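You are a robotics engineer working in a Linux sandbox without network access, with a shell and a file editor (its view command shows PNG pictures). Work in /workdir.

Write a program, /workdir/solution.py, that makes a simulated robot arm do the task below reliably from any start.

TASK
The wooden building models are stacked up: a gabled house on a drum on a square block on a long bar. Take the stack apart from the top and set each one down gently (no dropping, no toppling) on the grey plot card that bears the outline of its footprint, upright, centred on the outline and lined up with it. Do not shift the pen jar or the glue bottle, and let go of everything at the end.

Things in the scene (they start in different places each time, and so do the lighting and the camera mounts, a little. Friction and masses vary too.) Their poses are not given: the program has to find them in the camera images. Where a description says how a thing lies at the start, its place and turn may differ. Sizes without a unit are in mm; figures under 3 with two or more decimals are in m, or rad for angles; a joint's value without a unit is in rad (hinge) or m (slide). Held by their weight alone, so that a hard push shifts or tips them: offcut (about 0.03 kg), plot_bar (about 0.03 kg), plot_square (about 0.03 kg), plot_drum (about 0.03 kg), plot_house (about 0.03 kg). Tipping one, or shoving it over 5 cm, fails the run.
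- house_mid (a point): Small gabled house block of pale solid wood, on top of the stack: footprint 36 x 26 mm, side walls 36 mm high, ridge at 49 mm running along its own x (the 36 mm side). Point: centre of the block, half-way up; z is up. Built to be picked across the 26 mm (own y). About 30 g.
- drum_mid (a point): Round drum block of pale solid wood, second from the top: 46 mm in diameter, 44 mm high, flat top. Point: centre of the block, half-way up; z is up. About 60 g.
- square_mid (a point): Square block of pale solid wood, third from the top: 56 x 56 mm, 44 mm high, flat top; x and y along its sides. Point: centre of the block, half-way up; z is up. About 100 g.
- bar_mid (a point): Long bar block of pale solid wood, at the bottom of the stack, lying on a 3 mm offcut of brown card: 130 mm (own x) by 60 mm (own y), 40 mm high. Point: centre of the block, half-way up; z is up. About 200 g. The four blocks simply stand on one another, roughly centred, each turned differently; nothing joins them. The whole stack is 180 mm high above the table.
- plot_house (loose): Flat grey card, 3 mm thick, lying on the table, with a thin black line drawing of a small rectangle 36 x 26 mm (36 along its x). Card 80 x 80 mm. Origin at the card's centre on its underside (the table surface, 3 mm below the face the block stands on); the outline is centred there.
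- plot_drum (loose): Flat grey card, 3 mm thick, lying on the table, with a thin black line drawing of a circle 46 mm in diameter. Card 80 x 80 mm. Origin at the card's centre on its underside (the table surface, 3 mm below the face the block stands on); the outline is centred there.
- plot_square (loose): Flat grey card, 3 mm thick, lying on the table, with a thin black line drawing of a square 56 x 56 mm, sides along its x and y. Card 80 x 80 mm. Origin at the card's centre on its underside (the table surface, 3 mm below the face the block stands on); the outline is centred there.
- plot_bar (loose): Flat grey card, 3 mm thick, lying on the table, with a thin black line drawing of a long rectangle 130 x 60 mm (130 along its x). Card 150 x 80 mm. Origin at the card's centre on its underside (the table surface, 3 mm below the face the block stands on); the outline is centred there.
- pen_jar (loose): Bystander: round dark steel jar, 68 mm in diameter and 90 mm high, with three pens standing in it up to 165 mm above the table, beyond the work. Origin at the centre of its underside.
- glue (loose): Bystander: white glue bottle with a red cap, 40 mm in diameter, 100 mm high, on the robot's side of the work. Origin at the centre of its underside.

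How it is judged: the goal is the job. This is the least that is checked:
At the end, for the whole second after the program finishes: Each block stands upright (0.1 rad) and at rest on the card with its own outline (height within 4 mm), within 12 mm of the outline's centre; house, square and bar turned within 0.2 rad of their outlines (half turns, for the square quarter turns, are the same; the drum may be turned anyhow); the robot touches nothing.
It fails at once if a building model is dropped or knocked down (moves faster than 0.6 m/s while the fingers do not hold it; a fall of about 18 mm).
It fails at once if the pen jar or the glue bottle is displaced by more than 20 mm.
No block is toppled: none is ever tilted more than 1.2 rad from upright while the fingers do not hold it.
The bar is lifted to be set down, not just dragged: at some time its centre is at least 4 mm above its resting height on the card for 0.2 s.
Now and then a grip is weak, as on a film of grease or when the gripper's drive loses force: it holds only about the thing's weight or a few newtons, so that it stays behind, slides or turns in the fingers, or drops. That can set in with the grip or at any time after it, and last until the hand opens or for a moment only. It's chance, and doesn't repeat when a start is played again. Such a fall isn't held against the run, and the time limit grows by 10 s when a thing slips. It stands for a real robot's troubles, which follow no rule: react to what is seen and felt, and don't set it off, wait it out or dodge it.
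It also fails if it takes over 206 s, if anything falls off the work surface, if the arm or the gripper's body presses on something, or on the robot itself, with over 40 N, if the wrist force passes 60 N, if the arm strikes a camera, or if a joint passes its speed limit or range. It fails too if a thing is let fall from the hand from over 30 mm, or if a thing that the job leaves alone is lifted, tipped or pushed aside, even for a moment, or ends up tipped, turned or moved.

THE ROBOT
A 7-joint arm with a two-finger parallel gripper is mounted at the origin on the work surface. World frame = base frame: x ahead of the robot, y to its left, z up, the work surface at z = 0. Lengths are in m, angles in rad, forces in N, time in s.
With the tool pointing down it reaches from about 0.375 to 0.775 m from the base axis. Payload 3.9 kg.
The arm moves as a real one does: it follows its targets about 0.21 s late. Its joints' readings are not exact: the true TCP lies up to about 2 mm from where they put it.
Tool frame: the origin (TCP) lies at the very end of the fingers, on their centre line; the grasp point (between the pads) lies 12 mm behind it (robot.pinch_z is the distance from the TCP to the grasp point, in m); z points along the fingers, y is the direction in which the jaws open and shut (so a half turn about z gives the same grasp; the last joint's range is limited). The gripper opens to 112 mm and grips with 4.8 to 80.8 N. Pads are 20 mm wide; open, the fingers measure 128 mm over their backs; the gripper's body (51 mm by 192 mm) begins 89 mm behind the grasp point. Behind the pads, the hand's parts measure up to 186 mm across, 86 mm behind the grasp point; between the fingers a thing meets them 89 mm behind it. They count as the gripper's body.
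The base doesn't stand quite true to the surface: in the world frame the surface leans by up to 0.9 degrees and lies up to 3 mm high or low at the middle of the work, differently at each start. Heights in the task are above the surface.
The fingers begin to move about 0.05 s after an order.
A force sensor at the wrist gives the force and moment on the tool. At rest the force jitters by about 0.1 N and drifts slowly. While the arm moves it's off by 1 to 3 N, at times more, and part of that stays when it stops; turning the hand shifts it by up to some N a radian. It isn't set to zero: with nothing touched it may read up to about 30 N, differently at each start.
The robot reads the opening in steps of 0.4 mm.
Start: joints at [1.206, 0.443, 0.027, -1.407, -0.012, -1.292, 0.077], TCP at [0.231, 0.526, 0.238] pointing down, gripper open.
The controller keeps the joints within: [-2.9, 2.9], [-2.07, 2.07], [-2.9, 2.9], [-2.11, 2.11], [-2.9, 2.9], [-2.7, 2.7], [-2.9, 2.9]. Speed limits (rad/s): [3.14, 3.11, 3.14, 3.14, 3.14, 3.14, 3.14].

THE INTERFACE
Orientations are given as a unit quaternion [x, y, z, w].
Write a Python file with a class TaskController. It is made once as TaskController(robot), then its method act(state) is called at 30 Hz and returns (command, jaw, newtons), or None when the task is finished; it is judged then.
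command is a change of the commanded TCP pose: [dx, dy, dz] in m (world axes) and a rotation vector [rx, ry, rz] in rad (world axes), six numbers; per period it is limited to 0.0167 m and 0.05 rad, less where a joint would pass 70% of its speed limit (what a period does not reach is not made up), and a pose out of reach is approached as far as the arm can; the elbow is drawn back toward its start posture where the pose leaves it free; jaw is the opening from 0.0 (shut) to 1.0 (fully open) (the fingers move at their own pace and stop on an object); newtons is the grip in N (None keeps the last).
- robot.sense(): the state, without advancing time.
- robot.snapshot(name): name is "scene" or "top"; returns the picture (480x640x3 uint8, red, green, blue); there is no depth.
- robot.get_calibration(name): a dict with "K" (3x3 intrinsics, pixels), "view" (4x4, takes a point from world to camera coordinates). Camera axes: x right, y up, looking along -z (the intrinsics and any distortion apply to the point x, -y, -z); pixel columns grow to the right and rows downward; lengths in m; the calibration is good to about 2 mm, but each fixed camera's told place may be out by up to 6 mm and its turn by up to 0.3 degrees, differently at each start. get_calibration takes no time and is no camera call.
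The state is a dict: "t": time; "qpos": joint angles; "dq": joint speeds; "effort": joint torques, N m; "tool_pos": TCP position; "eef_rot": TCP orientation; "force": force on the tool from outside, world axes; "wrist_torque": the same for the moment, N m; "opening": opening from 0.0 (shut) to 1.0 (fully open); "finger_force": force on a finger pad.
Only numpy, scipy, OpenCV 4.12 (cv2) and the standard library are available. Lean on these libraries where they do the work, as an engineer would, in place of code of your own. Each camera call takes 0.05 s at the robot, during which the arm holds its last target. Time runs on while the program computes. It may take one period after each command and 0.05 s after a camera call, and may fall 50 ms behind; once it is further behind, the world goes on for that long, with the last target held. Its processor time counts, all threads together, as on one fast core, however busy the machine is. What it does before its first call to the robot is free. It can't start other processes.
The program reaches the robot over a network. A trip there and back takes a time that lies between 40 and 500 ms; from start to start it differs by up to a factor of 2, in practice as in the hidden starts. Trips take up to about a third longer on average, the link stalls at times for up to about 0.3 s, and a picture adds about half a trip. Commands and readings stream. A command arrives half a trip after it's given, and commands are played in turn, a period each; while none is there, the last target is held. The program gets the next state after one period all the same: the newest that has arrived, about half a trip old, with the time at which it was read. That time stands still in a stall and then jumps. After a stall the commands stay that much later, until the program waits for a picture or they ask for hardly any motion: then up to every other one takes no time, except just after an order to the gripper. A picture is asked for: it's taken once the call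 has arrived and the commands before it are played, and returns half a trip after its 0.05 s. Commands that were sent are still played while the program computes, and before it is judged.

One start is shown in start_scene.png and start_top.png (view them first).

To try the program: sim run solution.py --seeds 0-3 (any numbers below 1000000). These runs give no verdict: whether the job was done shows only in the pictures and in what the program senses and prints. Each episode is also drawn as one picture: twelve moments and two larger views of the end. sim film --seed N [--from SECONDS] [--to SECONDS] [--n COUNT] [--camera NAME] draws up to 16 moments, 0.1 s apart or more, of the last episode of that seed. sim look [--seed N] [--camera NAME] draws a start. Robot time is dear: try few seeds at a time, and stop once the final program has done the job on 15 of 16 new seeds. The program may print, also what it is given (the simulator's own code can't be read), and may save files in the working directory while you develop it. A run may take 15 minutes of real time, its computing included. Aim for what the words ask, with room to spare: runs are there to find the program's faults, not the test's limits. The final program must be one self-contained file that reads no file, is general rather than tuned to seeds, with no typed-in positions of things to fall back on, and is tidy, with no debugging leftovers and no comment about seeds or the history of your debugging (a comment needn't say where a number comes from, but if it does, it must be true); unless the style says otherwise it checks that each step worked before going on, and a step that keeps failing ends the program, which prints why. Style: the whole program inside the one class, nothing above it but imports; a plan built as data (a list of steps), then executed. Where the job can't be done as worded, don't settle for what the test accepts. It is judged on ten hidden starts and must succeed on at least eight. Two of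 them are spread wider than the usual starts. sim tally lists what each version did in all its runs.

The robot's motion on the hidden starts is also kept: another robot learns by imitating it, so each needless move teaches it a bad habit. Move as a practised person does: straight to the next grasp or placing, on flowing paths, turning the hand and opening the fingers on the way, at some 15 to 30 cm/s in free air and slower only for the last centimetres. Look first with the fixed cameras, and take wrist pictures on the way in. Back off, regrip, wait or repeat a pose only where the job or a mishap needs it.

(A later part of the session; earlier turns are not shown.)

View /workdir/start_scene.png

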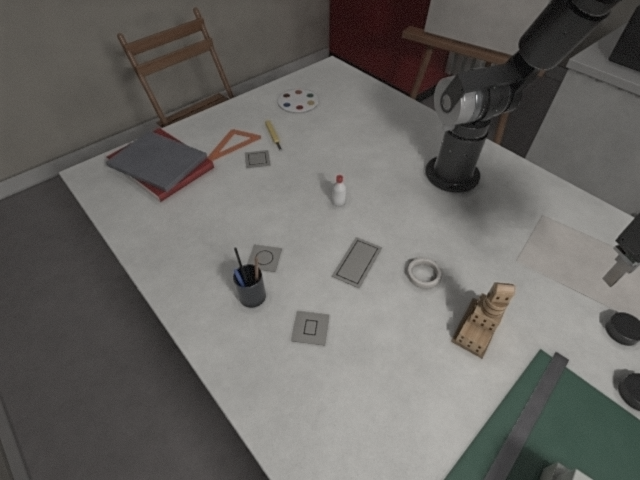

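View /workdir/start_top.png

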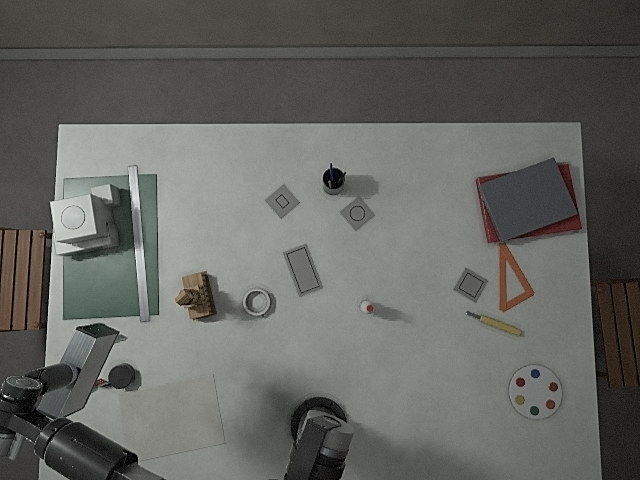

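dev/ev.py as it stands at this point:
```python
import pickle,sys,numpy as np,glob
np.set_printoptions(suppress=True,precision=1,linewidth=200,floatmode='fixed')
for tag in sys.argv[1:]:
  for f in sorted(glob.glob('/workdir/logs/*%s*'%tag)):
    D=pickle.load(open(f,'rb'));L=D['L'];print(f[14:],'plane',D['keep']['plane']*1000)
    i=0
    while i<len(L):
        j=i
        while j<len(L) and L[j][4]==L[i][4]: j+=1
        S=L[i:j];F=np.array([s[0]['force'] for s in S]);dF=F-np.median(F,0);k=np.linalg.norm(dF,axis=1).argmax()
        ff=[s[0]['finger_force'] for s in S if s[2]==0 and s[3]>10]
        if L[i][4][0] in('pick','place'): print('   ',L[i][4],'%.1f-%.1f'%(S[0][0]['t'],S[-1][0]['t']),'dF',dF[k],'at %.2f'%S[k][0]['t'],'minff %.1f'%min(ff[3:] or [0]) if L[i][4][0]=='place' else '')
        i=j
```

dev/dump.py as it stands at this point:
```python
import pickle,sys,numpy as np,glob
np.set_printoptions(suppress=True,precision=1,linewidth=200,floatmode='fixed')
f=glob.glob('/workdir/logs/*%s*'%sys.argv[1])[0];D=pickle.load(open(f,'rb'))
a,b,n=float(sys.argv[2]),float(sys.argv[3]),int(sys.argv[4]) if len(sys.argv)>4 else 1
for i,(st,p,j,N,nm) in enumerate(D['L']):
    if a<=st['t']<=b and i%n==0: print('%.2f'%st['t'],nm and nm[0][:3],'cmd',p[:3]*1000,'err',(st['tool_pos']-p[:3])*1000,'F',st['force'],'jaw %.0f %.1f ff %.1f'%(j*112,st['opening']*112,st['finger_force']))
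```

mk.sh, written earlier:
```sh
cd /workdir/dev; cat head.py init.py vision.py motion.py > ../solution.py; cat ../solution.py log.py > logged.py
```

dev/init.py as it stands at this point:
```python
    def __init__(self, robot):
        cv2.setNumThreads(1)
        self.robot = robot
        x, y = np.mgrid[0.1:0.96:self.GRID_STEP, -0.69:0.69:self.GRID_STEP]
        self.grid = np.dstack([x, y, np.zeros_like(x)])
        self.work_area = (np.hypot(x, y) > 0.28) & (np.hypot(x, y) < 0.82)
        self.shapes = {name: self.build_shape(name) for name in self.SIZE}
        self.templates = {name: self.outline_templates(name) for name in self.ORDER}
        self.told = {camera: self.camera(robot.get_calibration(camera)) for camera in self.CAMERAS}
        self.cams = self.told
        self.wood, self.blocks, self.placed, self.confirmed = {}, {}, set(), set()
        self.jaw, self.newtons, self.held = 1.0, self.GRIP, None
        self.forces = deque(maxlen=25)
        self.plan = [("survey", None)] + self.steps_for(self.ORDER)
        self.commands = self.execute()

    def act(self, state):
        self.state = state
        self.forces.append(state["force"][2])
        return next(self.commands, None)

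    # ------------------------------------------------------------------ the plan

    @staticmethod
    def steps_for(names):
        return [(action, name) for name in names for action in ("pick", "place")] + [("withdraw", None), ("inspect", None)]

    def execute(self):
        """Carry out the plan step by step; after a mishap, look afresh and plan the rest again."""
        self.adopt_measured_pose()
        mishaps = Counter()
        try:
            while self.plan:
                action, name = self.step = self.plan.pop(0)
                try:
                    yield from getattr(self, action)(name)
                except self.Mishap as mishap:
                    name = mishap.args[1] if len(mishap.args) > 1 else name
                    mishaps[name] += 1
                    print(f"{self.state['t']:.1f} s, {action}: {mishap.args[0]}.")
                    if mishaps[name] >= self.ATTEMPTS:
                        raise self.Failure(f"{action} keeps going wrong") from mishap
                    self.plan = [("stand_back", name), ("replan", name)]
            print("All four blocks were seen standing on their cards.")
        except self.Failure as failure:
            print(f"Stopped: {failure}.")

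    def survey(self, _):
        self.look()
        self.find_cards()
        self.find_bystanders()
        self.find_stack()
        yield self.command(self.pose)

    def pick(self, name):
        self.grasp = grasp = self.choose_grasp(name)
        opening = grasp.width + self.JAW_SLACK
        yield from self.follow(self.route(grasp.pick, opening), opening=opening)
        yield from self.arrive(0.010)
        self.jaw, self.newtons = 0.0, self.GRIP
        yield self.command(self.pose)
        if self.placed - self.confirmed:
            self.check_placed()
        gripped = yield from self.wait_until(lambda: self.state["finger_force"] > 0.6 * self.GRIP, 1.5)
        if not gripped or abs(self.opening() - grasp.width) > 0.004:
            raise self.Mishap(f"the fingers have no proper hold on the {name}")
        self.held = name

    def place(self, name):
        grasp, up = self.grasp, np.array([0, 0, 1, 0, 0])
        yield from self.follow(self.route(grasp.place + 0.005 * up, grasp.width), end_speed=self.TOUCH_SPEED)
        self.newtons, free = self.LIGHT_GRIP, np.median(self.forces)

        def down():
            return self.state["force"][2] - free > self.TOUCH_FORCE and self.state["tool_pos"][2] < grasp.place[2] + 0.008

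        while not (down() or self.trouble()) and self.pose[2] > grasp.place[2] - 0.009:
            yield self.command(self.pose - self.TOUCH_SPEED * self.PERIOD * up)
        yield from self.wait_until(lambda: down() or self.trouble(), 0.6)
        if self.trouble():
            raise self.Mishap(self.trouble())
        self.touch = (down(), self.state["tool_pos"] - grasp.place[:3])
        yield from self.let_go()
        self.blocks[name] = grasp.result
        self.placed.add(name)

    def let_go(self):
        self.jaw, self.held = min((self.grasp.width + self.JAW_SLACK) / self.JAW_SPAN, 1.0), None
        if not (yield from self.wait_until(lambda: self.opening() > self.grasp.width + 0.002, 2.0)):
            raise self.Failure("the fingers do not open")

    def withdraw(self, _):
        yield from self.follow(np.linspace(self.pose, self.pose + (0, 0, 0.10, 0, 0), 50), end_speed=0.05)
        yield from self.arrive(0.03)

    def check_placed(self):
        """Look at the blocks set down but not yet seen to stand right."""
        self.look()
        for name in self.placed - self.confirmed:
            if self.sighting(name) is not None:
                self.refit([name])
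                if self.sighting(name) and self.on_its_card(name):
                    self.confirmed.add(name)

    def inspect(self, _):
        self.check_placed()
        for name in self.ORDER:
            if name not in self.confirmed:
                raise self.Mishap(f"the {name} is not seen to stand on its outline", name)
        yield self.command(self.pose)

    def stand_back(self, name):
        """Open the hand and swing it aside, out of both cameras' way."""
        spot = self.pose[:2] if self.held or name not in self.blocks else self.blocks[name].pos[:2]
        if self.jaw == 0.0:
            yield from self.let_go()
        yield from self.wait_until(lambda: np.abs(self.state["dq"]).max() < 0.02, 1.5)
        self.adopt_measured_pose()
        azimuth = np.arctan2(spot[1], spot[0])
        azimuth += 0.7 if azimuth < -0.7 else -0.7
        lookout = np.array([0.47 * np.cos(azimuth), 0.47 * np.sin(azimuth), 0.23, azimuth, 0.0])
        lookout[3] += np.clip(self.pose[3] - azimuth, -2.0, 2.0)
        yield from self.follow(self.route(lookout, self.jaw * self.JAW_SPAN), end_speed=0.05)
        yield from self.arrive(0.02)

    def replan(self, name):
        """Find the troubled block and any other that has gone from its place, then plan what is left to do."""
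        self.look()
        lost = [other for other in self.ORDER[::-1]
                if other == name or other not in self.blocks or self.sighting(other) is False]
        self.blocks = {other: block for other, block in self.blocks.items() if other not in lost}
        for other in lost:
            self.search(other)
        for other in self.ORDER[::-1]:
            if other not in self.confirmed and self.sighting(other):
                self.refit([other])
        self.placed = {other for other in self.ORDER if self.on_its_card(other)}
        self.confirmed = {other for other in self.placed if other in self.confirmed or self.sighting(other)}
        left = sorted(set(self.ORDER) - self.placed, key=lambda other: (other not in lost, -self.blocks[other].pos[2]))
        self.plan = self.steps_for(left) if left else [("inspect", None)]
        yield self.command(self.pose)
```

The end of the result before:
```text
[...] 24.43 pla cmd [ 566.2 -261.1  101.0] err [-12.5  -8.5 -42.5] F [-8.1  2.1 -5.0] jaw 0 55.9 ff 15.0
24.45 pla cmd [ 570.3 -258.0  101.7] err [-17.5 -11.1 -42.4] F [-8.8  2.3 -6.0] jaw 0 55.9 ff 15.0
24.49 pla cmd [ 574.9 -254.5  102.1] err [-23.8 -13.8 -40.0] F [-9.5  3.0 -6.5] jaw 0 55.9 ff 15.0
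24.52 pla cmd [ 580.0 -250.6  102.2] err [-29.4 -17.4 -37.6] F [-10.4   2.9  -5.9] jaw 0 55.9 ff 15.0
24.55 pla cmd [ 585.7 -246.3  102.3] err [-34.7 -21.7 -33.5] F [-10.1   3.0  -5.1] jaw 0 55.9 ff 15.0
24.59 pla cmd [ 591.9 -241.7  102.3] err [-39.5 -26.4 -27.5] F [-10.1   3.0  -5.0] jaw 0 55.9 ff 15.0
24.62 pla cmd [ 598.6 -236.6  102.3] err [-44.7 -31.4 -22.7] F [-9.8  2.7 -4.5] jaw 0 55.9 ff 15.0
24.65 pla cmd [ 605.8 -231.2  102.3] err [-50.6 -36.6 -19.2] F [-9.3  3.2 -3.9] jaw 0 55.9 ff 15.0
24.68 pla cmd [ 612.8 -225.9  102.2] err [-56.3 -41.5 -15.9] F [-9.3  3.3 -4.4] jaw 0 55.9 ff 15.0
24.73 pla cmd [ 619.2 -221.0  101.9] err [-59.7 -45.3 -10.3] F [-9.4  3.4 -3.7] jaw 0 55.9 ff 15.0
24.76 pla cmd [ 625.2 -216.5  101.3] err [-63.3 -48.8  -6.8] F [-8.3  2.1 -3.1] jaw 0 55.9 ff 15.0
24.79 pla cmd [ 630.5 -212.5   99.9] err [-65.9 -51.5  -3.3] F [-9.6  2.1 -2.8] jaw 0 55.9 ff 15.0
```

```bash
cd /workdir/dev; python3 - <<'E'
t=open('init.py').read()
t=t.replace('''        self.jaw, self.newtons = 0.0, self.GRIP
        yield self.command(self.pose)
''','''        self.jaw, self.newtons = 0.0, self.GRIP
        # The servos go on creeping after a descent and would press the gripped block onto its support.
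        yield self.command(self.pose + (0, 0, 0.0012, 0, 0))
''')
open('init.py','w').write(t)
E
sh mk.sh; cd ..; mkdir -p old; mv logs/* old/; sim run dev/logged.py --seeds 5-12 | grep -v drawn; python3 dev/ev.py _ | grep -v "'pick'"
```

```text
seed 5: ran (39.55 s, 0.7 s of it while the program computed)
  peaks (forces smoothed over 0.04 s; joint_speed as a share of its limit): {'wrist_N': 12.46, 'joint_speed': 0.44}
  printed:
      seen house [0.1 0.2] 0.00 True touch 1 -6.9
      seen drum [1.  0.3] 0.00 True touch 1 1.6
      seen square [ 0.4 -0.6] -0.02 True touch 1 -0.2
      seen bar [-1.3 -1.1] -0.00 True touch 1 -0.1
    All four blocks were seen standing on their cards.
    log 216769_9947
seed 6: ran (37.23 s, 0.68 s of it while the program computed)
  peaks (forces smoothed over 0.04 s; joint_speed as a share of its limit): {'wrist_N': 11.44, 'joint_speed': 0.34}
  printed:
    house cost 1.3 [ 0.37  0.25  0.15 -0.21 -0.21] [ 0.43 -0.02  0.02 -0.19 -0.21]
      seen house [0.4 1.1] -0.02 True touch 1 -1.3
      seen drum [0.8 0.5] -0.00 True touch 1 -0.1
      seen square [0.8 0.9] -0.01 True touch 1 -0.6
      seen bar [ 3.  -0.8] 0.01 True touch 1 5.7
    All four blocks were seen standing on their cards.
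    log 216769_9952
seed 7: ran (36.95 s, 0.71 s of it while the program computed)
  peaks (forces smoothed over 0.04 s; joint_speed as a share of its limit): {'wrist_N': 11.69, 'joint_speed': 0.39}
  printed:
    house cost 1.2 [0.53 0.04 0.15 1.26 0.21] [ 0.36 -0.24  0.01  1.35  0.21]
      seen house [-0.3 -2.6] -0.05 True touch 1 -1.3
      seen drum [ 0.4 -2. ] 0.00 True touch 1 0.8
      seen square [ 1.2 -0.7] 0.00 True touch 1 1.7
      seen bar [-1.1 -2.9] -0.01 True touch 1 -0.5
    All four blocks were seen standing on their cards.
    log 216769_9949
seed 8: ran (54.25 s, 6.32 s of it while the program computed)
  peaks (forces smoothed over 0.04 s; joint_speed as a share of its limit): {'wrist_N': 12.85, 'joint_speed': 0.4}
  printed:
      seen house [-7.7 -7.6] 0.03 False touch 1 1.3
      seen house [-7.8 -7.6] 0.03 False touch 1 1.3
      seen drum [-3.  -5.2] -0.00 True touch 1 0.4
      seen house [-7.8 -7.6] 0.03 False touch 1 1.3
      seen square [ 1.7 -4.9] -0.00 True touch 1 0.6
    34.5 s, pick: the fingers have no proper hold on the bar.
    37.3 s, replan: the bar is not to be seen.
    42.0 s, replan: the bar is not to be seen.
    46.4 s, replan: the bar is not to be seen.
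    50.8 s, replan: the bar is not to be seen.
    Stopped: replan keeps going wrong.
    log 216769_9950
seed 9: ran (32.5 s, 0.72 s of it while the program computed)
  peaks (forces smoothed over 0.04 s; joint_speed as a share of its limit): {'wrist_N': 20.55, 'joint_speed': 0.37}
  printed:
      seen house [ 1.3 -0.9] 0.03 True touch 1 0.6
      seen drum [ 1.5 -0.6] 0.00 True touch 1 1.4
      seen square [-0.9 -0.5] -0.01 True touch 1 1.6
      seen bar [ 0.  -0.8] -0.00 True touch 1 3.8
    All four blocks were seen standing on their cards.
    log 216910_11277
seed 10: ran (48.19 s, 1.74 s of it while the program computed)
  peaks (forces smoothed over 0.04 s; joint_speed as a share of its limit): {'wrist_N': 13.1, 'joint_speed': 0.34}
  printed:
      seen house [ 0.4 -0.2] -0.01 True touch 1 -0.8
      seen drum [2.7 1.7] -0.00 True touch 1 1.3
    25.6 s, pick: the fingers have no proper hold on the square.
      found square [ 604. -230.   63.] z axis [0. 0. 1.] x [0.24 0.97 0.  ]
      seen house [ 0.4 -0.2] -0.01 True touch 1 -0.8
      seen drum [2.7 1.7] -0.00 True touch 1 1.3
      seen square [ 0.1 -1.2] 0.00 True touch 1 0.7
      seen bar [ 0.7 -3.3] -0.00 True touch 1 0.2
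    All four blocks were seen standing on their cards.
    log 216929_11633
seed 11: ran (42.49 s, 0.79 s of it while the program computed)
  peaks (forces smoothed over 0.04 s; joint_speed as a share of its limit): {'wrist_N': 12.14, 'joint_speed': 0.28}
  printed:
      seen house [-0.4 -0.7] -0.01 True touch 1 -0.7
      seen drum [0.8 0.1] -0.00 True touch 1 -0.2
      seen square [ 2.3 -0.4] 0.01 True touch 1 -1.8
      seen bar [ 2.2 -1. ] -0.01 True touch 1 0.9
    All four blocks were seen standing on their cards.
    log 216951_11907
seed 12: ran (33.57 s, 0.68 s of it while the program computed)
  peaks (forces smoothed over 0.04 s; joint_speed as a share of its limit): {'wrist_N': 13.18, 'joint_speed': 0.37}
  printed:
      seen house [ 1.3 -2.4] 0.01 True touch 1 -2.7
      seen drum [-2.  -2.4] 0.00 True touch 1 1.5
      seen square [-3.1 -1.2] -0.02 True touch 1 1.9
      seen bar [ 0.  -0.1] -0.00 True touch 1 1.7
    All four blocks were seen standing on their cards.
    log 216997_12456
8 run
216769_9947.pkl plane [-3.3  0.8 13.2]
    ('place', 'house') 4.0-9.8 dF [-2.3  1.9 12.9] at 9.69 minff 15.0
    ('place', 'drum') 14.7-18.3 dF [-2.9  0.2 12.6] at 18.19 minff 15.0
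    ('place', 'square') 21.9-26.2 dF [-2.6  0.7 13.0] at 26.12 minff 15.0
    ('place', 'bar') 30.3-36.1 dF [-4.5 -1.4 13.9] at 30.59 minff 14.8
216769_9949.pkl plane [-2.8  3.0 11.3]
    ('place', 'house') 5.4-9.6 dF [-0.9  0.0 11.4] at 9.52 minff 14.0
    ('place', 'drum') 13.9-18.1 dF [-2.1 -0.8 12.4] at 18.02 minff 15.0
    ('place', 'square') 22.3-25.7 dF [-2.2 -0.4 11.9] at 25.53 minff 15.0
    ('place', 'bar') 29.7-33.4 dF [-0.9  2.6 13.4] at 33.35 minff 14.9
216769_9950.pkl plane [-0.5 -0.8 -0.0]
    ('place', 'house') 4.5-10.2 dF [-0.6  2.4 12.1] at 9.78 minff 14.9
    ('place', 'drum') 16.2-21.2 dF [-2.1  2.3 13.8] at 20.86 minff 15.0
    ('place', 'square') 26.1-29.6 dF [-2.8 -1.0 13.8] at 29.42 minff 15.0
216769_9952.pkl plane [ 2.0 -2.7  3.3]
    ('place', 'house') 4.7-8.7 dF [ 0.2  0.4 10.9] at 8.58 minff 14.6
    ('place', 'drum') 12.5-16.9 dF [-1.6  1.4 11.9] at 16.49 minff 15.0
    ('place', 'square') 21.3-25.1 dF [-1.5  0.5 12.3] at 24.77 minff 15.0
    ('place', 'bar') 28.7-33.4 dF [-0.1 -0.7  3.6] at 33.28 minff 15.0
216910_11277.pkl plane [ 0.5 -0.7 -1.2]
    ('place', 'house') 5.3-9.5 dF [-6.0  2.3 20.8] at 5.66 minff 15.0
    ('place', 'drum') 13.6-16.8 dF [-0.7 -3.2 12.7] at 16.72 minff 15.0
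    ('place', 'square') 19.8-22.9 dF [-1.7  0.8 13.6] at 22.82 minff 15.0
    ('place', 'bar') 25.9-29.2 dF [-2.8  2.9 15.6] at 29.05 minff 14.9
216929_11633.pkl plane [ 3.9 -6.6  6.7]
    ('place', 'house') 6.5-10.4 dF [-0.7  1.0 13.4] at 10.25 minff 15.0
    ('place', 'drum') 14.1-19.1 dF [-2.8 -1.2 13.6] at 19.06 minff 13.0
    ('place', 'square') 34.1-37.4 dF [-1.0  1.1 14.4] at 37.00 minff 15.0
    ('place', 'bar') 40.7-44.9 dF [-3.5 -0.6 15.9] at 44.77 minff 15.0
216951_11907.pkl plane [-4.9  1.3 -2.1]
    ('place', 'house') 6.9-10.9 dF [-1.7  1.4 12.0] at 10.82 minff 14.9
    ('place', 'drum') 15.0-20.2 dF [-2.1 -0.4 12.1] at 20.07 minff 15.0
    ('place', 'square') 25.3-30.6 dF [-1.3 -0.8 12.3] at 30.43 minff 14.9
    ('place', 'bar') 35.7-38.9 dF [-1.1  2.2 14.1] at 38.83 minff 14.8
216997_12456.pkl plane [-2.5  4.6 -5.6]
    ('place', 'house') 5.4-9.9 dF [-2.5 -1.0 13.2] at 9.59 minff 15.0
    ('place', 'drum') 13.9-17.6 dF [-2.7  2.0 12.8] at 17.50 minff 15.0
    ('place', 'square') 21.2-24.3 dF [-0.8  1.2 13.6] at 24.13 minff 14.9
    ('place', 'bar') 27.4-30.2 dF [-3.2  1.6 13.9] at 30.07 minff 15.0
```

View /workdir/pics/film_30_8.png

```bash
cd /workdir/dev; ls ../pics | tail -20; python3 dump.py 9950 31.3 35.5 3; echo; python3 dump.py 11633 23 26 3; echo; python3 dump.py 9952 32 33.6 2; echo; python3 dump.py 9947 3.7 4.6 2; python3 dump.py 9947 8 9.9 3; echo; python3 dump.py 11277 4.7 5.9 2
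```

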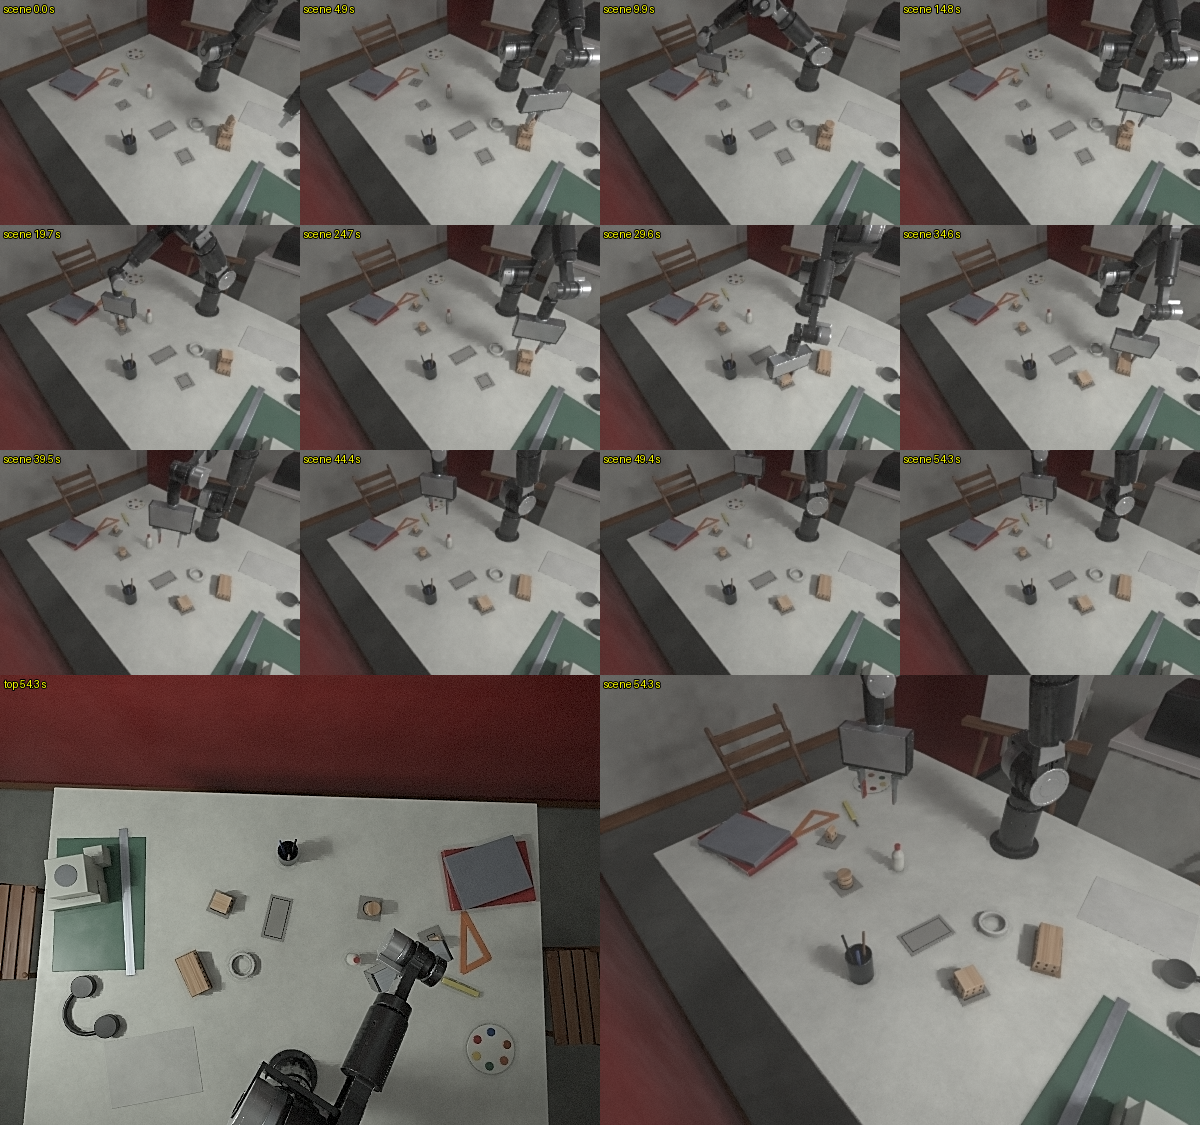

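```text
film_22_4.png
film_30_10.png
film_30_11.png
film_30_12.png
film_30_5.png
film_30_6.png
film_30_7.png
film_30_8.png
film_30_9.png
look_1.png
look_10.png
look_11.png
look_2.png
look_3.png
look_4.png
look_5.png
look_6.png
look_7.png
look_8.png
look_9.png
31.32 pic cmd [325.6 330.4  44.3] err [ 69.9 -20.1  33.0] F [-1.1 -0.2  7.1] jaw 88 87.9 ff 0.0
31.39 pic cmd [325.5 330.5  33.6] err [ 52.1 -14.1  43.2] F [-0.9  1.8  7.1] jaw 88 87.9 ff 0.0
31.50 pic cmd [325.4 330.5  26.4] err [30.4 -6.7 48.8] F [-0.7  2.9  6.2] jaw 88 87.9 ff 0.0
31.58 pic cmd [325.4 330.5  21.6] err [18.3 -2.4 50.4] F [0.0 2.9 8.9] jaw 88 87.9 ff 0.0
31.72 pic cmd [325.4 330.5  18.4] err [ 8.3  2.3 44.8] F [-1.9  2.8  8.2] jaw 88 87.9 ff 0.0
31.79 pic cmd [325.4 330.5  16.8] err [ 6.0  1.7 37.6] F [-1.1  3.1  7.4] jaw 88 87.9 ff 0.0
31.90 pic cmd [325.4 330.5  16.8] err [ 4.3 -0.8 24.4] F [-1.2  1.8  6.6] jaw 88 87.9 ff 0.0
32.00 pic cmd [325.4 330.5  16.8] err [ 2.2 -0.6 15.0] F [-0.9  3.0  6.3] jaw 88 87.9 ff 0.0
32.12 pic cmd [325.4 330.5  18.0] err [0.4 0.5 6.5] F [-1.9  2.3  6.2] jaw 0 87.9 ff 0.0
33.08 pic cmd [325.4 330.5  18.0] err [0.2 0.4 0.1] F [-2.3  2.8  7.1] jaw 0 59.9 ff 5.6
33.17 pic cmd [325.4 330.5  18.0] err [0.2 0.4 0.1] F [-2.4  2.9  7.0] jaw 0 59.9 ff 5.6
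33.27 pic cmd [325.4 330.5  18.0] err [0.2 0.4 0.1] F [-2.4  2.8  7.0] jaw 0 59.9 ff 5.6
33.35 pic cmd [325.4 330.5  18.0] err [0.2 0.4 0.1] F [-2.3  2.8  7.1] jaw 0 59.9 ff 5.6
33.48 pic cmd [325.4 330.5  18.0] err [0.2 0.4 0.1] F [-2.4  2.8  7.0] jaw 0 59.9 ff 5.6
33.58 pic cmd [325.4 330.5  18.0] err [0.2 0.4 0.1] F [-2.4  2.9  7.1] jaw 0 59.9 ff 5.6
33.68 pic cmd [325.4 330.5  18.0] err [0.2 0.4 0.1] F [-2.3  2.8  7.1] jaw 0 59.9 ff 5.6
33.77 pic cmd [325.4 330.5  18.0] err [0.2 0.4 0.1] F [-2.3  2.7  7.0] jaw 0 59.9 ff 5.6
33.88 pic cmd [325.4 330.5  18.0] err [0.2 0.4 0.1] F [-1.8  2.1  7.6] jaw 0 59.9 ff 5.6
33.98 pic cmd [325.4 330.5  18.0] err [0.2 0.4 0.1] F [-1.5  2.8  7.4] jaw 0 59.9 ff 5.6
34.08 pic cmd [325.4 330.5  18.0] err [0.1 0.4 0.0] F [-1.5  2.7  7.1] jaw 0 59.9 ff 5.6
34.17 pic cmd [325.4 330.5  18.0] err [-0.0  0.3  0.0] F [-1.5  2.6  7.2] jaw 0 59.9 ff 5.6
34.26 pic cmd [325.4 330.5  18.0] err [-0.1  0.3  0.0] F [-1.2  2.4  7.4] jaw 0 59.9 ff 5.6
34.38 pic cmd [325.4 330.5  18.0] err [-0.1  0.3  0.0] F [-2.0  2.7  7.3] jaw 0 59.9 ff 5.6
34.48 sta cmd [325.4 330.5  18.0] err [-0.1  0.3  0.0] F [-1.9  2.6  7.5] jaw 88 59.9 ff 5.6
34.58 sta cmd [325.4 330.5  18.0] err [-0.2  0.2  0.1] F [-1.7  2.9  6.9] jaw 88 59.9 ff 5.6
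34.67 sta cmd [325.4 330.5  18.0] err [-0.3  0.2  0.4] F [-1.9  2.9  6.6] jaw 88 59.9 ff 5.6
34.77 sta cmd [325.4 330.5  18.0] err [-0.2  0.2  0.5] F [-1.8  2.4  6.7] jaw 88 59.9 ff 5.6
34.86 sta cmd [325.3 330.7  21.2] err [ 0.1 -0.0 -2.7] F [-1.6  2.6  7.1] jaw 88 65.8 ff 0.0
34.98 sta cmd [325.3 330.7  29.9] err [  0.3  -0.2 -11.3] F [-1.5  2.4  7.1] jaw 88 80.5 ff 0.0
35.08 sta cmd [325.3 330.6  44.5] err [  0.3  -0.2 -25.9] F [-1.4  2.3  7.1] jaw 88 86.8 ff 0.0
35.17 sta cmd [326.3 328.8  62.7] err [ -0.6   1.7 -44.1] F [-1.6  2.5  7.1] jaw 88 87.9 ff 0.0
35.28 sta cmd [329.9 321.4  75.5] err [ -4.5   8.9 -56.2] F [-1.6  2.7  7.5] jaw 88 87.9 ff 0.0
35.38 sta cmd [337.4 306.4  85.9] err [-13.2  22.7 -63.6] F [-2.0  2.6  7.2] jaw 88 87.9 ff 0.0
35.48 sta cmd [347.5 286.0  97.5] err [-24.6  42.3 -67.4] F [-1.9  2.2  6.2] jaw 88 87.9 ff 0.0

23.02 pic cmd [ 604.3 -228.4   55.9] err [ 2.3  4.4 28.8] F [ 4.6 16.2  9.3] jaw 84 83.8 ff 0.0
23.12 pic cmd [ 604.3 -228.4   55.9] err [ 2.9  3.0 19.2] F [ 4.6 15.8  9.1] jaw 84 83.8 ff 0.0
23.23 pic cmd [ 604.3 -228.4   55.9] err [ 1.2  0.4 11.7] F [ 4.1 15.8  9.1] jaw 84 83.8 ff 0.0
23.32 pic cmd [ 604.3 -228.4   57.1] err [ 0.1 -1.7  5.5] F [ 3.6 15.2  8.8] jaw 0 83.8 ff 0.0
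24.21 pic cmd [ 604.3 -228.4   57.1] err [-0.0  0.4  0.2] F [ 4.3 15.7  8.8] jaw 0 55.9 ff 5.5
24.31 pic cmd [ 604.3 -228.4   57.1] err [-0.0  0.4  0.2] F [ 4.3 15.7  8.9] jaw 0 55.9 ff 5.5
24.42 pic cmd [ 604.3 -228.4   57.1] err [-0.0  0.4  0.2] F [ 4.2 15.8  8.8] jaw 0 55.9 ff 5.5
24.52 pic cmd [ 604.3 -228.4   57.1] err [-0.1  0.3  0.2] F [ 4.4 15.4  8.6] jaw 0 55.9 ff 5.5
24.61 pic cmd [ 604.3 -228.4   57.1] err [-0.2  0.4  0.3] F [ 4.4 15.6  8.5] jaw 0 55.9 ff 5.5
24.72 pic cmd [ 604.3 -228.4   57.1] err [-0.4  0.6  0.3] F [ 4.5 15.6  8.3] jaw 0 55.9 ff 5.5
24.82 pic cmd [ 604.3 -228.4   57.1] err [-0.2  0.5  0.4] F [ 3.7 16.0  8.7] jaw 0 55.9 ff 5.5
24.92 pic cmd [ 604.3 -228.4   57.1] err [0.1 0.4 0.4] F [ 3.7 16.0  8.9] jaw 0 55.9 ff 5.5
25.02 pic cmd [ 604.3 -228.4   57.1] err [0.3 0.4 0.4] F [ 3.8 16.0  8.6] jaw 0 55.9 ff 5.5
25.12 pic cmd [ 604.3 -228.4   57.1] err [0.3 0.4 0.4] F [ 4.3 16.0  8.2] jaw 0 55.9 ff 5.5
25.22 pic cmd [ 604.3 -228.4   57.1] err [0.3 0.4 0.5] F [ 4.3 16.1  8.2] jaw 0 55.9 ff 5.5
25.32 pic cmd [ 604.3 -228.4   57.1] err [0.3 0.4 0.6] F [ 4.3 16.0  8.2] jaw 0 55.9 ff 5.5
25.41 pic cmd [ 604.3 -228.4   57.1] err [0.2 0.4 0.6] F [ 4.3 16.1  8.0] jaw 0 55.9 ff 5.5
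25.52 pic cmd [ 604.3 -228.4   57.1] err [0.2 0.4 0.6] F [ 4.3 16.0  8.3] jaw 0 55.9 ff 5.5
25.62 sta cmd [ 604.3 -228.4   57.1] err [0.2 0.3 0.6] F [ 4.4 16.1  8.1] jaw 84 55.9 ff 5.5
25.71 sta cmd [ 604.3 -228.4   57.1] err [0.2 0.3 0.6] F [ 4.1 16.1  8.2] jaw 84 55.9 ff 5.5
25.81 sta cmd [ 604.3 -228.4   57.1] err [0.2 0.3 0.6] F [ 4.2 16.1  8.1] jaw 84 55.9 ff 5.5
25.92 sta cmd [ 604.3 -228.4   57.1] err [0.2 0.3 0.6] F [ 4.0 15.9  8.7] jaw 84 56.3 ff 0.1

32.03 pla cmd [ 527.2 -390.0   26.8] err [ 2.1 38.6 49.1] F [-2.5  8.3 -1.0] jaw 0 59.9 ff 15.0
32.08 pla cmd [ 527.2 -390.0   25.1] err [ 1.5 28.4 47.7] F [-2.1  8.5  0.4] jaw 0 59.9 ff 15.0
32.17 pla cmd [ 527.2 -390.0   23.7] err [ 0.3 15.1 42.8] F [-2.9  7.8 -0.4] jaw 0 59.9 ff 15.0
32.23 pla cmd [ 527.2 -390.0   22.8] err [-1.2  9.5 36.8] F [-3.6  7.7 -1.0] jaw 0 59.9 ff 15.0
32.30 pla cmd [ 527.2 -390.0   21.8] err [-1.2  6.0 30.1] F [-4.1  7.3 -0.7] jaw 0 59.9 ff 15.0
32.33 pla cmd [ 527.2 -390.0   21.2] err [-1.0  4.8 27.1] F [-3.4  7.2 -0.2] jaw 0 59.9 ff 15.0
32.43 pla cmd [ 527.2 -390.0   20.5] err [-0.3  2.7 18.9] F [-3.6  8.4 -1.2] jaw 0 59.9 ff 15.0
32.50 pla cmd [ 527.2 -390.0   19.8] err [ 0.5  1.6 15.5] F [-3.2  8.3 -1.2] jaw 0 59.9 ff 15.0
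32.56 pla cmd [ 527.2 -390.0   19.2] err [ 1.3  0.8 13.6] F [-3.0  8.4 -1.5] jaw 0 59.9 ff 15.0
32.63 pla cmd [ 527.2 -390.0   18.5] err [ 2.3 -0.2 11.9] F [-3.0  9.1 -1.2] jaw 0 59.9 ff 15.0
32.70 pla cmd [ 527.2 -390.0   17.8] err [ 2.5 -0.5 10.7] F [-2.7  8.3 -1.6] jaw 0 59.9 ff 15.0
32.75 pla cmd [ 527.2 -390.0   17.2] err [ 2.1 -0.4  9.8] F [-3.3  8.5 -1.4] jaw 0 59.9 ff 6.0
32.83 pla cmd [ 527.2 -390.0   16.5] err [ 1.3 -0.1  8.4] F [-3.1  9.5 -1.2] jaw 0 59.9 ff 6.0
32.88 pla cmd [ 527.2 -390.0   15.8] err [ 1.1 -0.0  8.1] F [-3.2  9.1 -1.5] jaw 0 59.9 ff 6.0
32.96 pla cmd [ 527.2 -390.0   15.2] err [ 0.9 -0.2  7.7] F [-2.4  8.4  0.6] jaw 0 59.9 ff 6.0
33.02 pla cmd [ 527.2 -390.0   15.2] err [ 0.9 -0.3  7.1] F [-3.1  8.7  2.2] jaw 88 59.9 ff 6.0
33.10 pla cmd [ 527.2 -390.0   15.2] err [ 0.8 -0.3  6.2] F [-2.9  8.3  2.2] jaw 88 59.9 ff 6.0
33.16 pla cmd [ 527.2 -390.0   15.2] err [ 0.7 -0.2  5.5] F [-3.3  8.2  2.2] jaw 88 59.9 ff 6.0
33.23 pla cmd [ 527.2 -390.0   15.2] err [ 0.5 -0.1  4.6] F [-3.5  8.0  2.2] jaw 88 59.9 ff 6.0
33.28 pla cmd [ 527.2 -390.0   15.2] err [ 0.4 -0.1  3.9] F [-3.4  7.9  2.4] jaw 88 59.9 ff 6.0
33.33 pla cmd [ 527.2 -390.0   15.2] err [ 0.3 -0.0  3.4] F [-3.4  7.9  2.2] jaw 88 59.9 ff 6.0
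33.42 pla cmd [ 527.2 -390.0   15.2] err [0.2 0.1 2.2] F [-3.2  8.0  1.6] jaw 88 59.9 ff 0.0
33.49 wit cmd [ 527.2 -390.0   17.8] err [ 0.2  0.4 -1.2] F [-3.0  8.6  1.5] jaw 88 65.1 ff 0.0
33.54 wit cmd [ 527.2 -390.0   22.9] err [ 0.2  0.5 -6.7] F [-2.8  8.6  1.4] jaw 88 70.6 ff 0.0

3.79 pic cmd [494.8 463.4 149.9] err [ 2.2 -1.7  0.5] F [  1.3 -11.5  -2.2] jaw 0 49.6 ff 0.0
3.86 pic cmd [494.8 463.4 149.9] err [ 1.6 -1.2  0.5] F [  1.3 -11.4  -2.1] jaw 0 42.3 ff 0.0
3.92 pic cmd [494.8 463.4 149.9] err [ 1.1 -0.8  0.5] F [  1.1 -11.3  -2.2] jaw 0 35.3 ff 0.0
3.99 pic cmd [494.8 463.4 149.9] err [ 0.6 -0.5  0.4] F [  0.9 -11.2  -1.6] jaw 0 26.1 ff 0.0
4.06 pla cmd [494.8 463.4 152.6] err [ 0.4 -0.4 -2.3] F [  1.5 -11.3  -0.4] jaw 0 25.7 ff 15.0
4.13 pla cmd [494.8 463.4 157.9] err [ 0.3 -0.3 -7.6] F [  1.5 -11.1   0.2] jaw 0 25.7 ff 15.0
4.19 pla cmd [494.8 463.3 165.8] err [  0.2  -0.2 -15.5] F [  1.8 -11.2   1.3] jaw 0 25.7 ff 15.0
4.26 pla cmd [494.8 462.6 176.2] err [  0.1   0.4 -25.9] F [  2.2 -10.9   2.2] jaw 0 25.7 ff 15.0
4.33 pla cmd [494.8 460.1 185.0] err [  0.0   2.9 -34.7] F [  2.3 -10.9   3.2] jaw 0 25.7 ff 15.0
4.38 pla cmd [494.8 455.1 190.2] err [ -0.1   7.9 -39.9] F [  1.8 -11.8   1.0] jaw 0 25.7 ff 15.0
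4.46 pla cmd [494.8 446.6 192.8] err [ -0.2  17.2 -41.9] F [  1.3 -10.3  -2.2] jaw 0 25.7 ff 15.0
4.53 pla cmd [494.7 435.0 193.6] err [ -0.4  28.6 -40.7] F [  0.6 -11.1  -2.3] jaw 0 25.7 ff 15.0
4.59 pla cmd [494.7 420.7 193.7] err [ -0.6  42.4 -37.6] F [  1.6 -11.5  -3.4] jaw 0 25.7 ff 15.0
8.06 pla cmd [ 491.9 -249.9   13.6] err [ 2.7 -0.1  9.1] F [  1.9 -10.9  -2.0] jaw 0 25.7 ff 15.0
8.17 pla cmd [ 491.9 -249.9   12.6] err [ 1.9 -0.0  7.3] F [  0.9 -11.1  -2.0] jaw 0 26.1 ff 6.0
8.26 pla cmd [ 491.9 -249.9   11.6] err [1.2 0.1 6.5] F [  1.3 -10.6  -2.3] jaw 0 26.1 ff 6.0
8.36 pla cmd [ 491.9 -249.9   10.6] err [0.8 0.2 6.0] F [  1.4 -11.0  -2.0] jaw 0 26.1 ff 2.7
8.47 pla cmd [ 491.9 -249.9    9.6] err [0.6 0.2 5.6] F [  1.4 -10.9  -1.8] jaw 0 26.1 ff 2.6
8.56 pla cmd [ 491.9 -249.9    8.6] err [0.5 0.2 5.7] F [  1.7 -10.5  -1.8] jaw 0 26.1 ff 2.6
8.66 pla cmd [ 491.9 -249.9    7.6] err [0.4 0.2 5.6] F [  1.4 -10.9  -1.8] jaw 0 26.1 ff 2.6
8.76 pla cmd [ 491.9 -249.9    6.6] err [0.3 0.3 5.5] F [  1.6 -11.1  -1.5] jaw 0 26.1 ff 2.6
8.87 pla cmd [ 491.9 -249.9    5.6] err [0.3 0.3 5.4] F [  1.4 -11.2  -1.4] jaw 0 26.1 ff 2.6
8.96 pla cmd [ 491.9 -249.9    4.6] err [0.2 0.3 5.4] F [  1.1 -11.0  -1.5] jaw 0 26.1 ff 2.6
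9.03 pla cmd [ 491.9 -249.9    3.6] err [0.2 0.3 5.6] F [  1.1 -11.2  -1.8] jaw 0 26.1 ff 2.6
9.16 pla cmd [ 491.9 -249.9    2.6] err [0.2 0.3 5.4] F [  1.2 -10.8  -1.2] jaw 0 26.1 ff 2.6
9.26 pla cmd [ 491.9 -249.9    2.0] err [0.2 0.3 5.1] F [  1.3 -11.1  -1.4] jaw 0 26.1 ff 2.6
9.36 pla cmd [ 491.9 -249.9    2.0] err [0.2 0.3 4.0] F [  1.5 -10.9  -1.2] jaw 0 26.1 ff 2.6
9.46 pla cmd [ 491.9 -249.9    2.0] err [0.2 0.3 3.0] F [  1.2 -10.8  -1.6] jaw 0 26.1 ff 2.6
9.56 pla cmd [ 491.9 -249.9    2.0] err [0.2 0.3 2.4] F [-0.2 -9.1 10.1] jaw 54 26.1 ff 6.0
9.66 pla cmd [ 491.9 -249.9    2.0] err [0.2 0.2 2.4] F [-0.9 -9.1 11.0] jaw 54 26.1 ff 6.0
9.75 pla cmd [ 491.9 -249.9    2.0] err [ 0.5 -0.0  2.3] F [-0.8 -9.7  9.5] jaw 54 26.1 ff 6.0
9.86 pic cmd [ 491.9 -249.9    3.2] err [0.6 0.0 0.2] F [  1.2 -11.0  -1.7] jaw 54 30.9 ff 0.0

4.73 pic cmd [590.4   6.1 145.6] err [ 0.3  0.9 10.0] F [-4.3 -2.8 -7.1] jaw 54 54.0 ff 0.0
4.80 pic cmd [590.4   6.1 146.8] err [0.3 0.7 5.7] F [-4.5 -2.2 -6.8] jaw 0 54.0 ff 0.0
4.84 pic cmd [590.4   6.1 146.8] err [0.3 0.6 4.1] F [-4.6 -2.1 -6.7] jaw 0 54.0 ff 0.0
4.92 pic cmd [590.4   6.1 146.8] err [0.2 0.5 1.8] F [-4.7 -1.8 -6.3] jaw 0 54.0 ff 0.0
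4.99 pic cmd [590.4   6.1 146.8] err [0.2 0.4 0.9] F [-4.6 -2.1 -6.5] jaw 0 54.0 ff 0.0
5.07 pic cmd [590.4   6.1 146.8] err [0.3 0.4 0.3] F [-4.6 -1.9 -6.5] jaw 0 52.9 ff 0.0
5.13 pic cmd [590.4   6.1 146.8] err [0.2 0.3 0.1] F [-4.8 -1.9 -6.4] jaw 0 47.1 ff 0.0
5.21 pic cmd [590.4   6.1 146.8] err [ 0.3  0.3 -0.0] F [-4.6 -2.0 -6.4] jaw 0 38.6 ff 0.0
5.27 pic cmd [590.4   6.1 146.8] err [ 0.2  0.3 -0.2] F [-4.7 -2.0 -6.5] jaw 0 31.3 ff 0.0
5.33 pla cmd [590.4   6.1 148.0] err [ 0.2  0.3 -1.5] F [-5.4 -1.8 -3.8] jaw 0 26.1 ff 15.0
5.40 pla cmd [590.4   6.1 151.8] err [ 0.3  0.2 -5.3] F [-6.8 -1.7  0.2] jaw 0 26.1 ff 15.0
5.47 pla cmd [590.4   6.2 158.3] err [  0.5   0.2 -11.9] F [-7.7 -1.5  3.4] jaw 0 26.1 ff 15.0
5.54 pla cmd [590.3   6.4 167.6] err [  0.6  -0.2 -21.2] F [-8.9 -1.2  7.8] jaw 0 26.1 ff 15.0
5.60 pla cmd [589.9   7.8 177.8] err [  1.2  -1.5 -31.4] F [-10.0  -1.0  11.0] jaw 0 26.1 ff 15.1
5.66 pla cmd [588.7  11.2 184.8] err [  2.4  -5.1 -38.4] F [-11.0  -1.0  14.0] jaw 0 26.1 ff 15.1
5.73 pla cmd [586.6  17.6 188.6] err [  4.2 -11.2 -42.2] F [-6.9 -1.5  3.9] jaw 0 26.1 ff 15.0
5.79 pla cmd [583.5  27.2 190.2] err [  6.8 -20.7 -43.5] F [-3.6 -2.0 -7.4] jaw 0 26.1 ff 15.0
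5.87 pla cmd [579.4  39.5 190.5] err [  8.3 -33.0 -40.7] F [-4.8 -1.7 -8.5] jaw 0 26.1 ff 15.0
```

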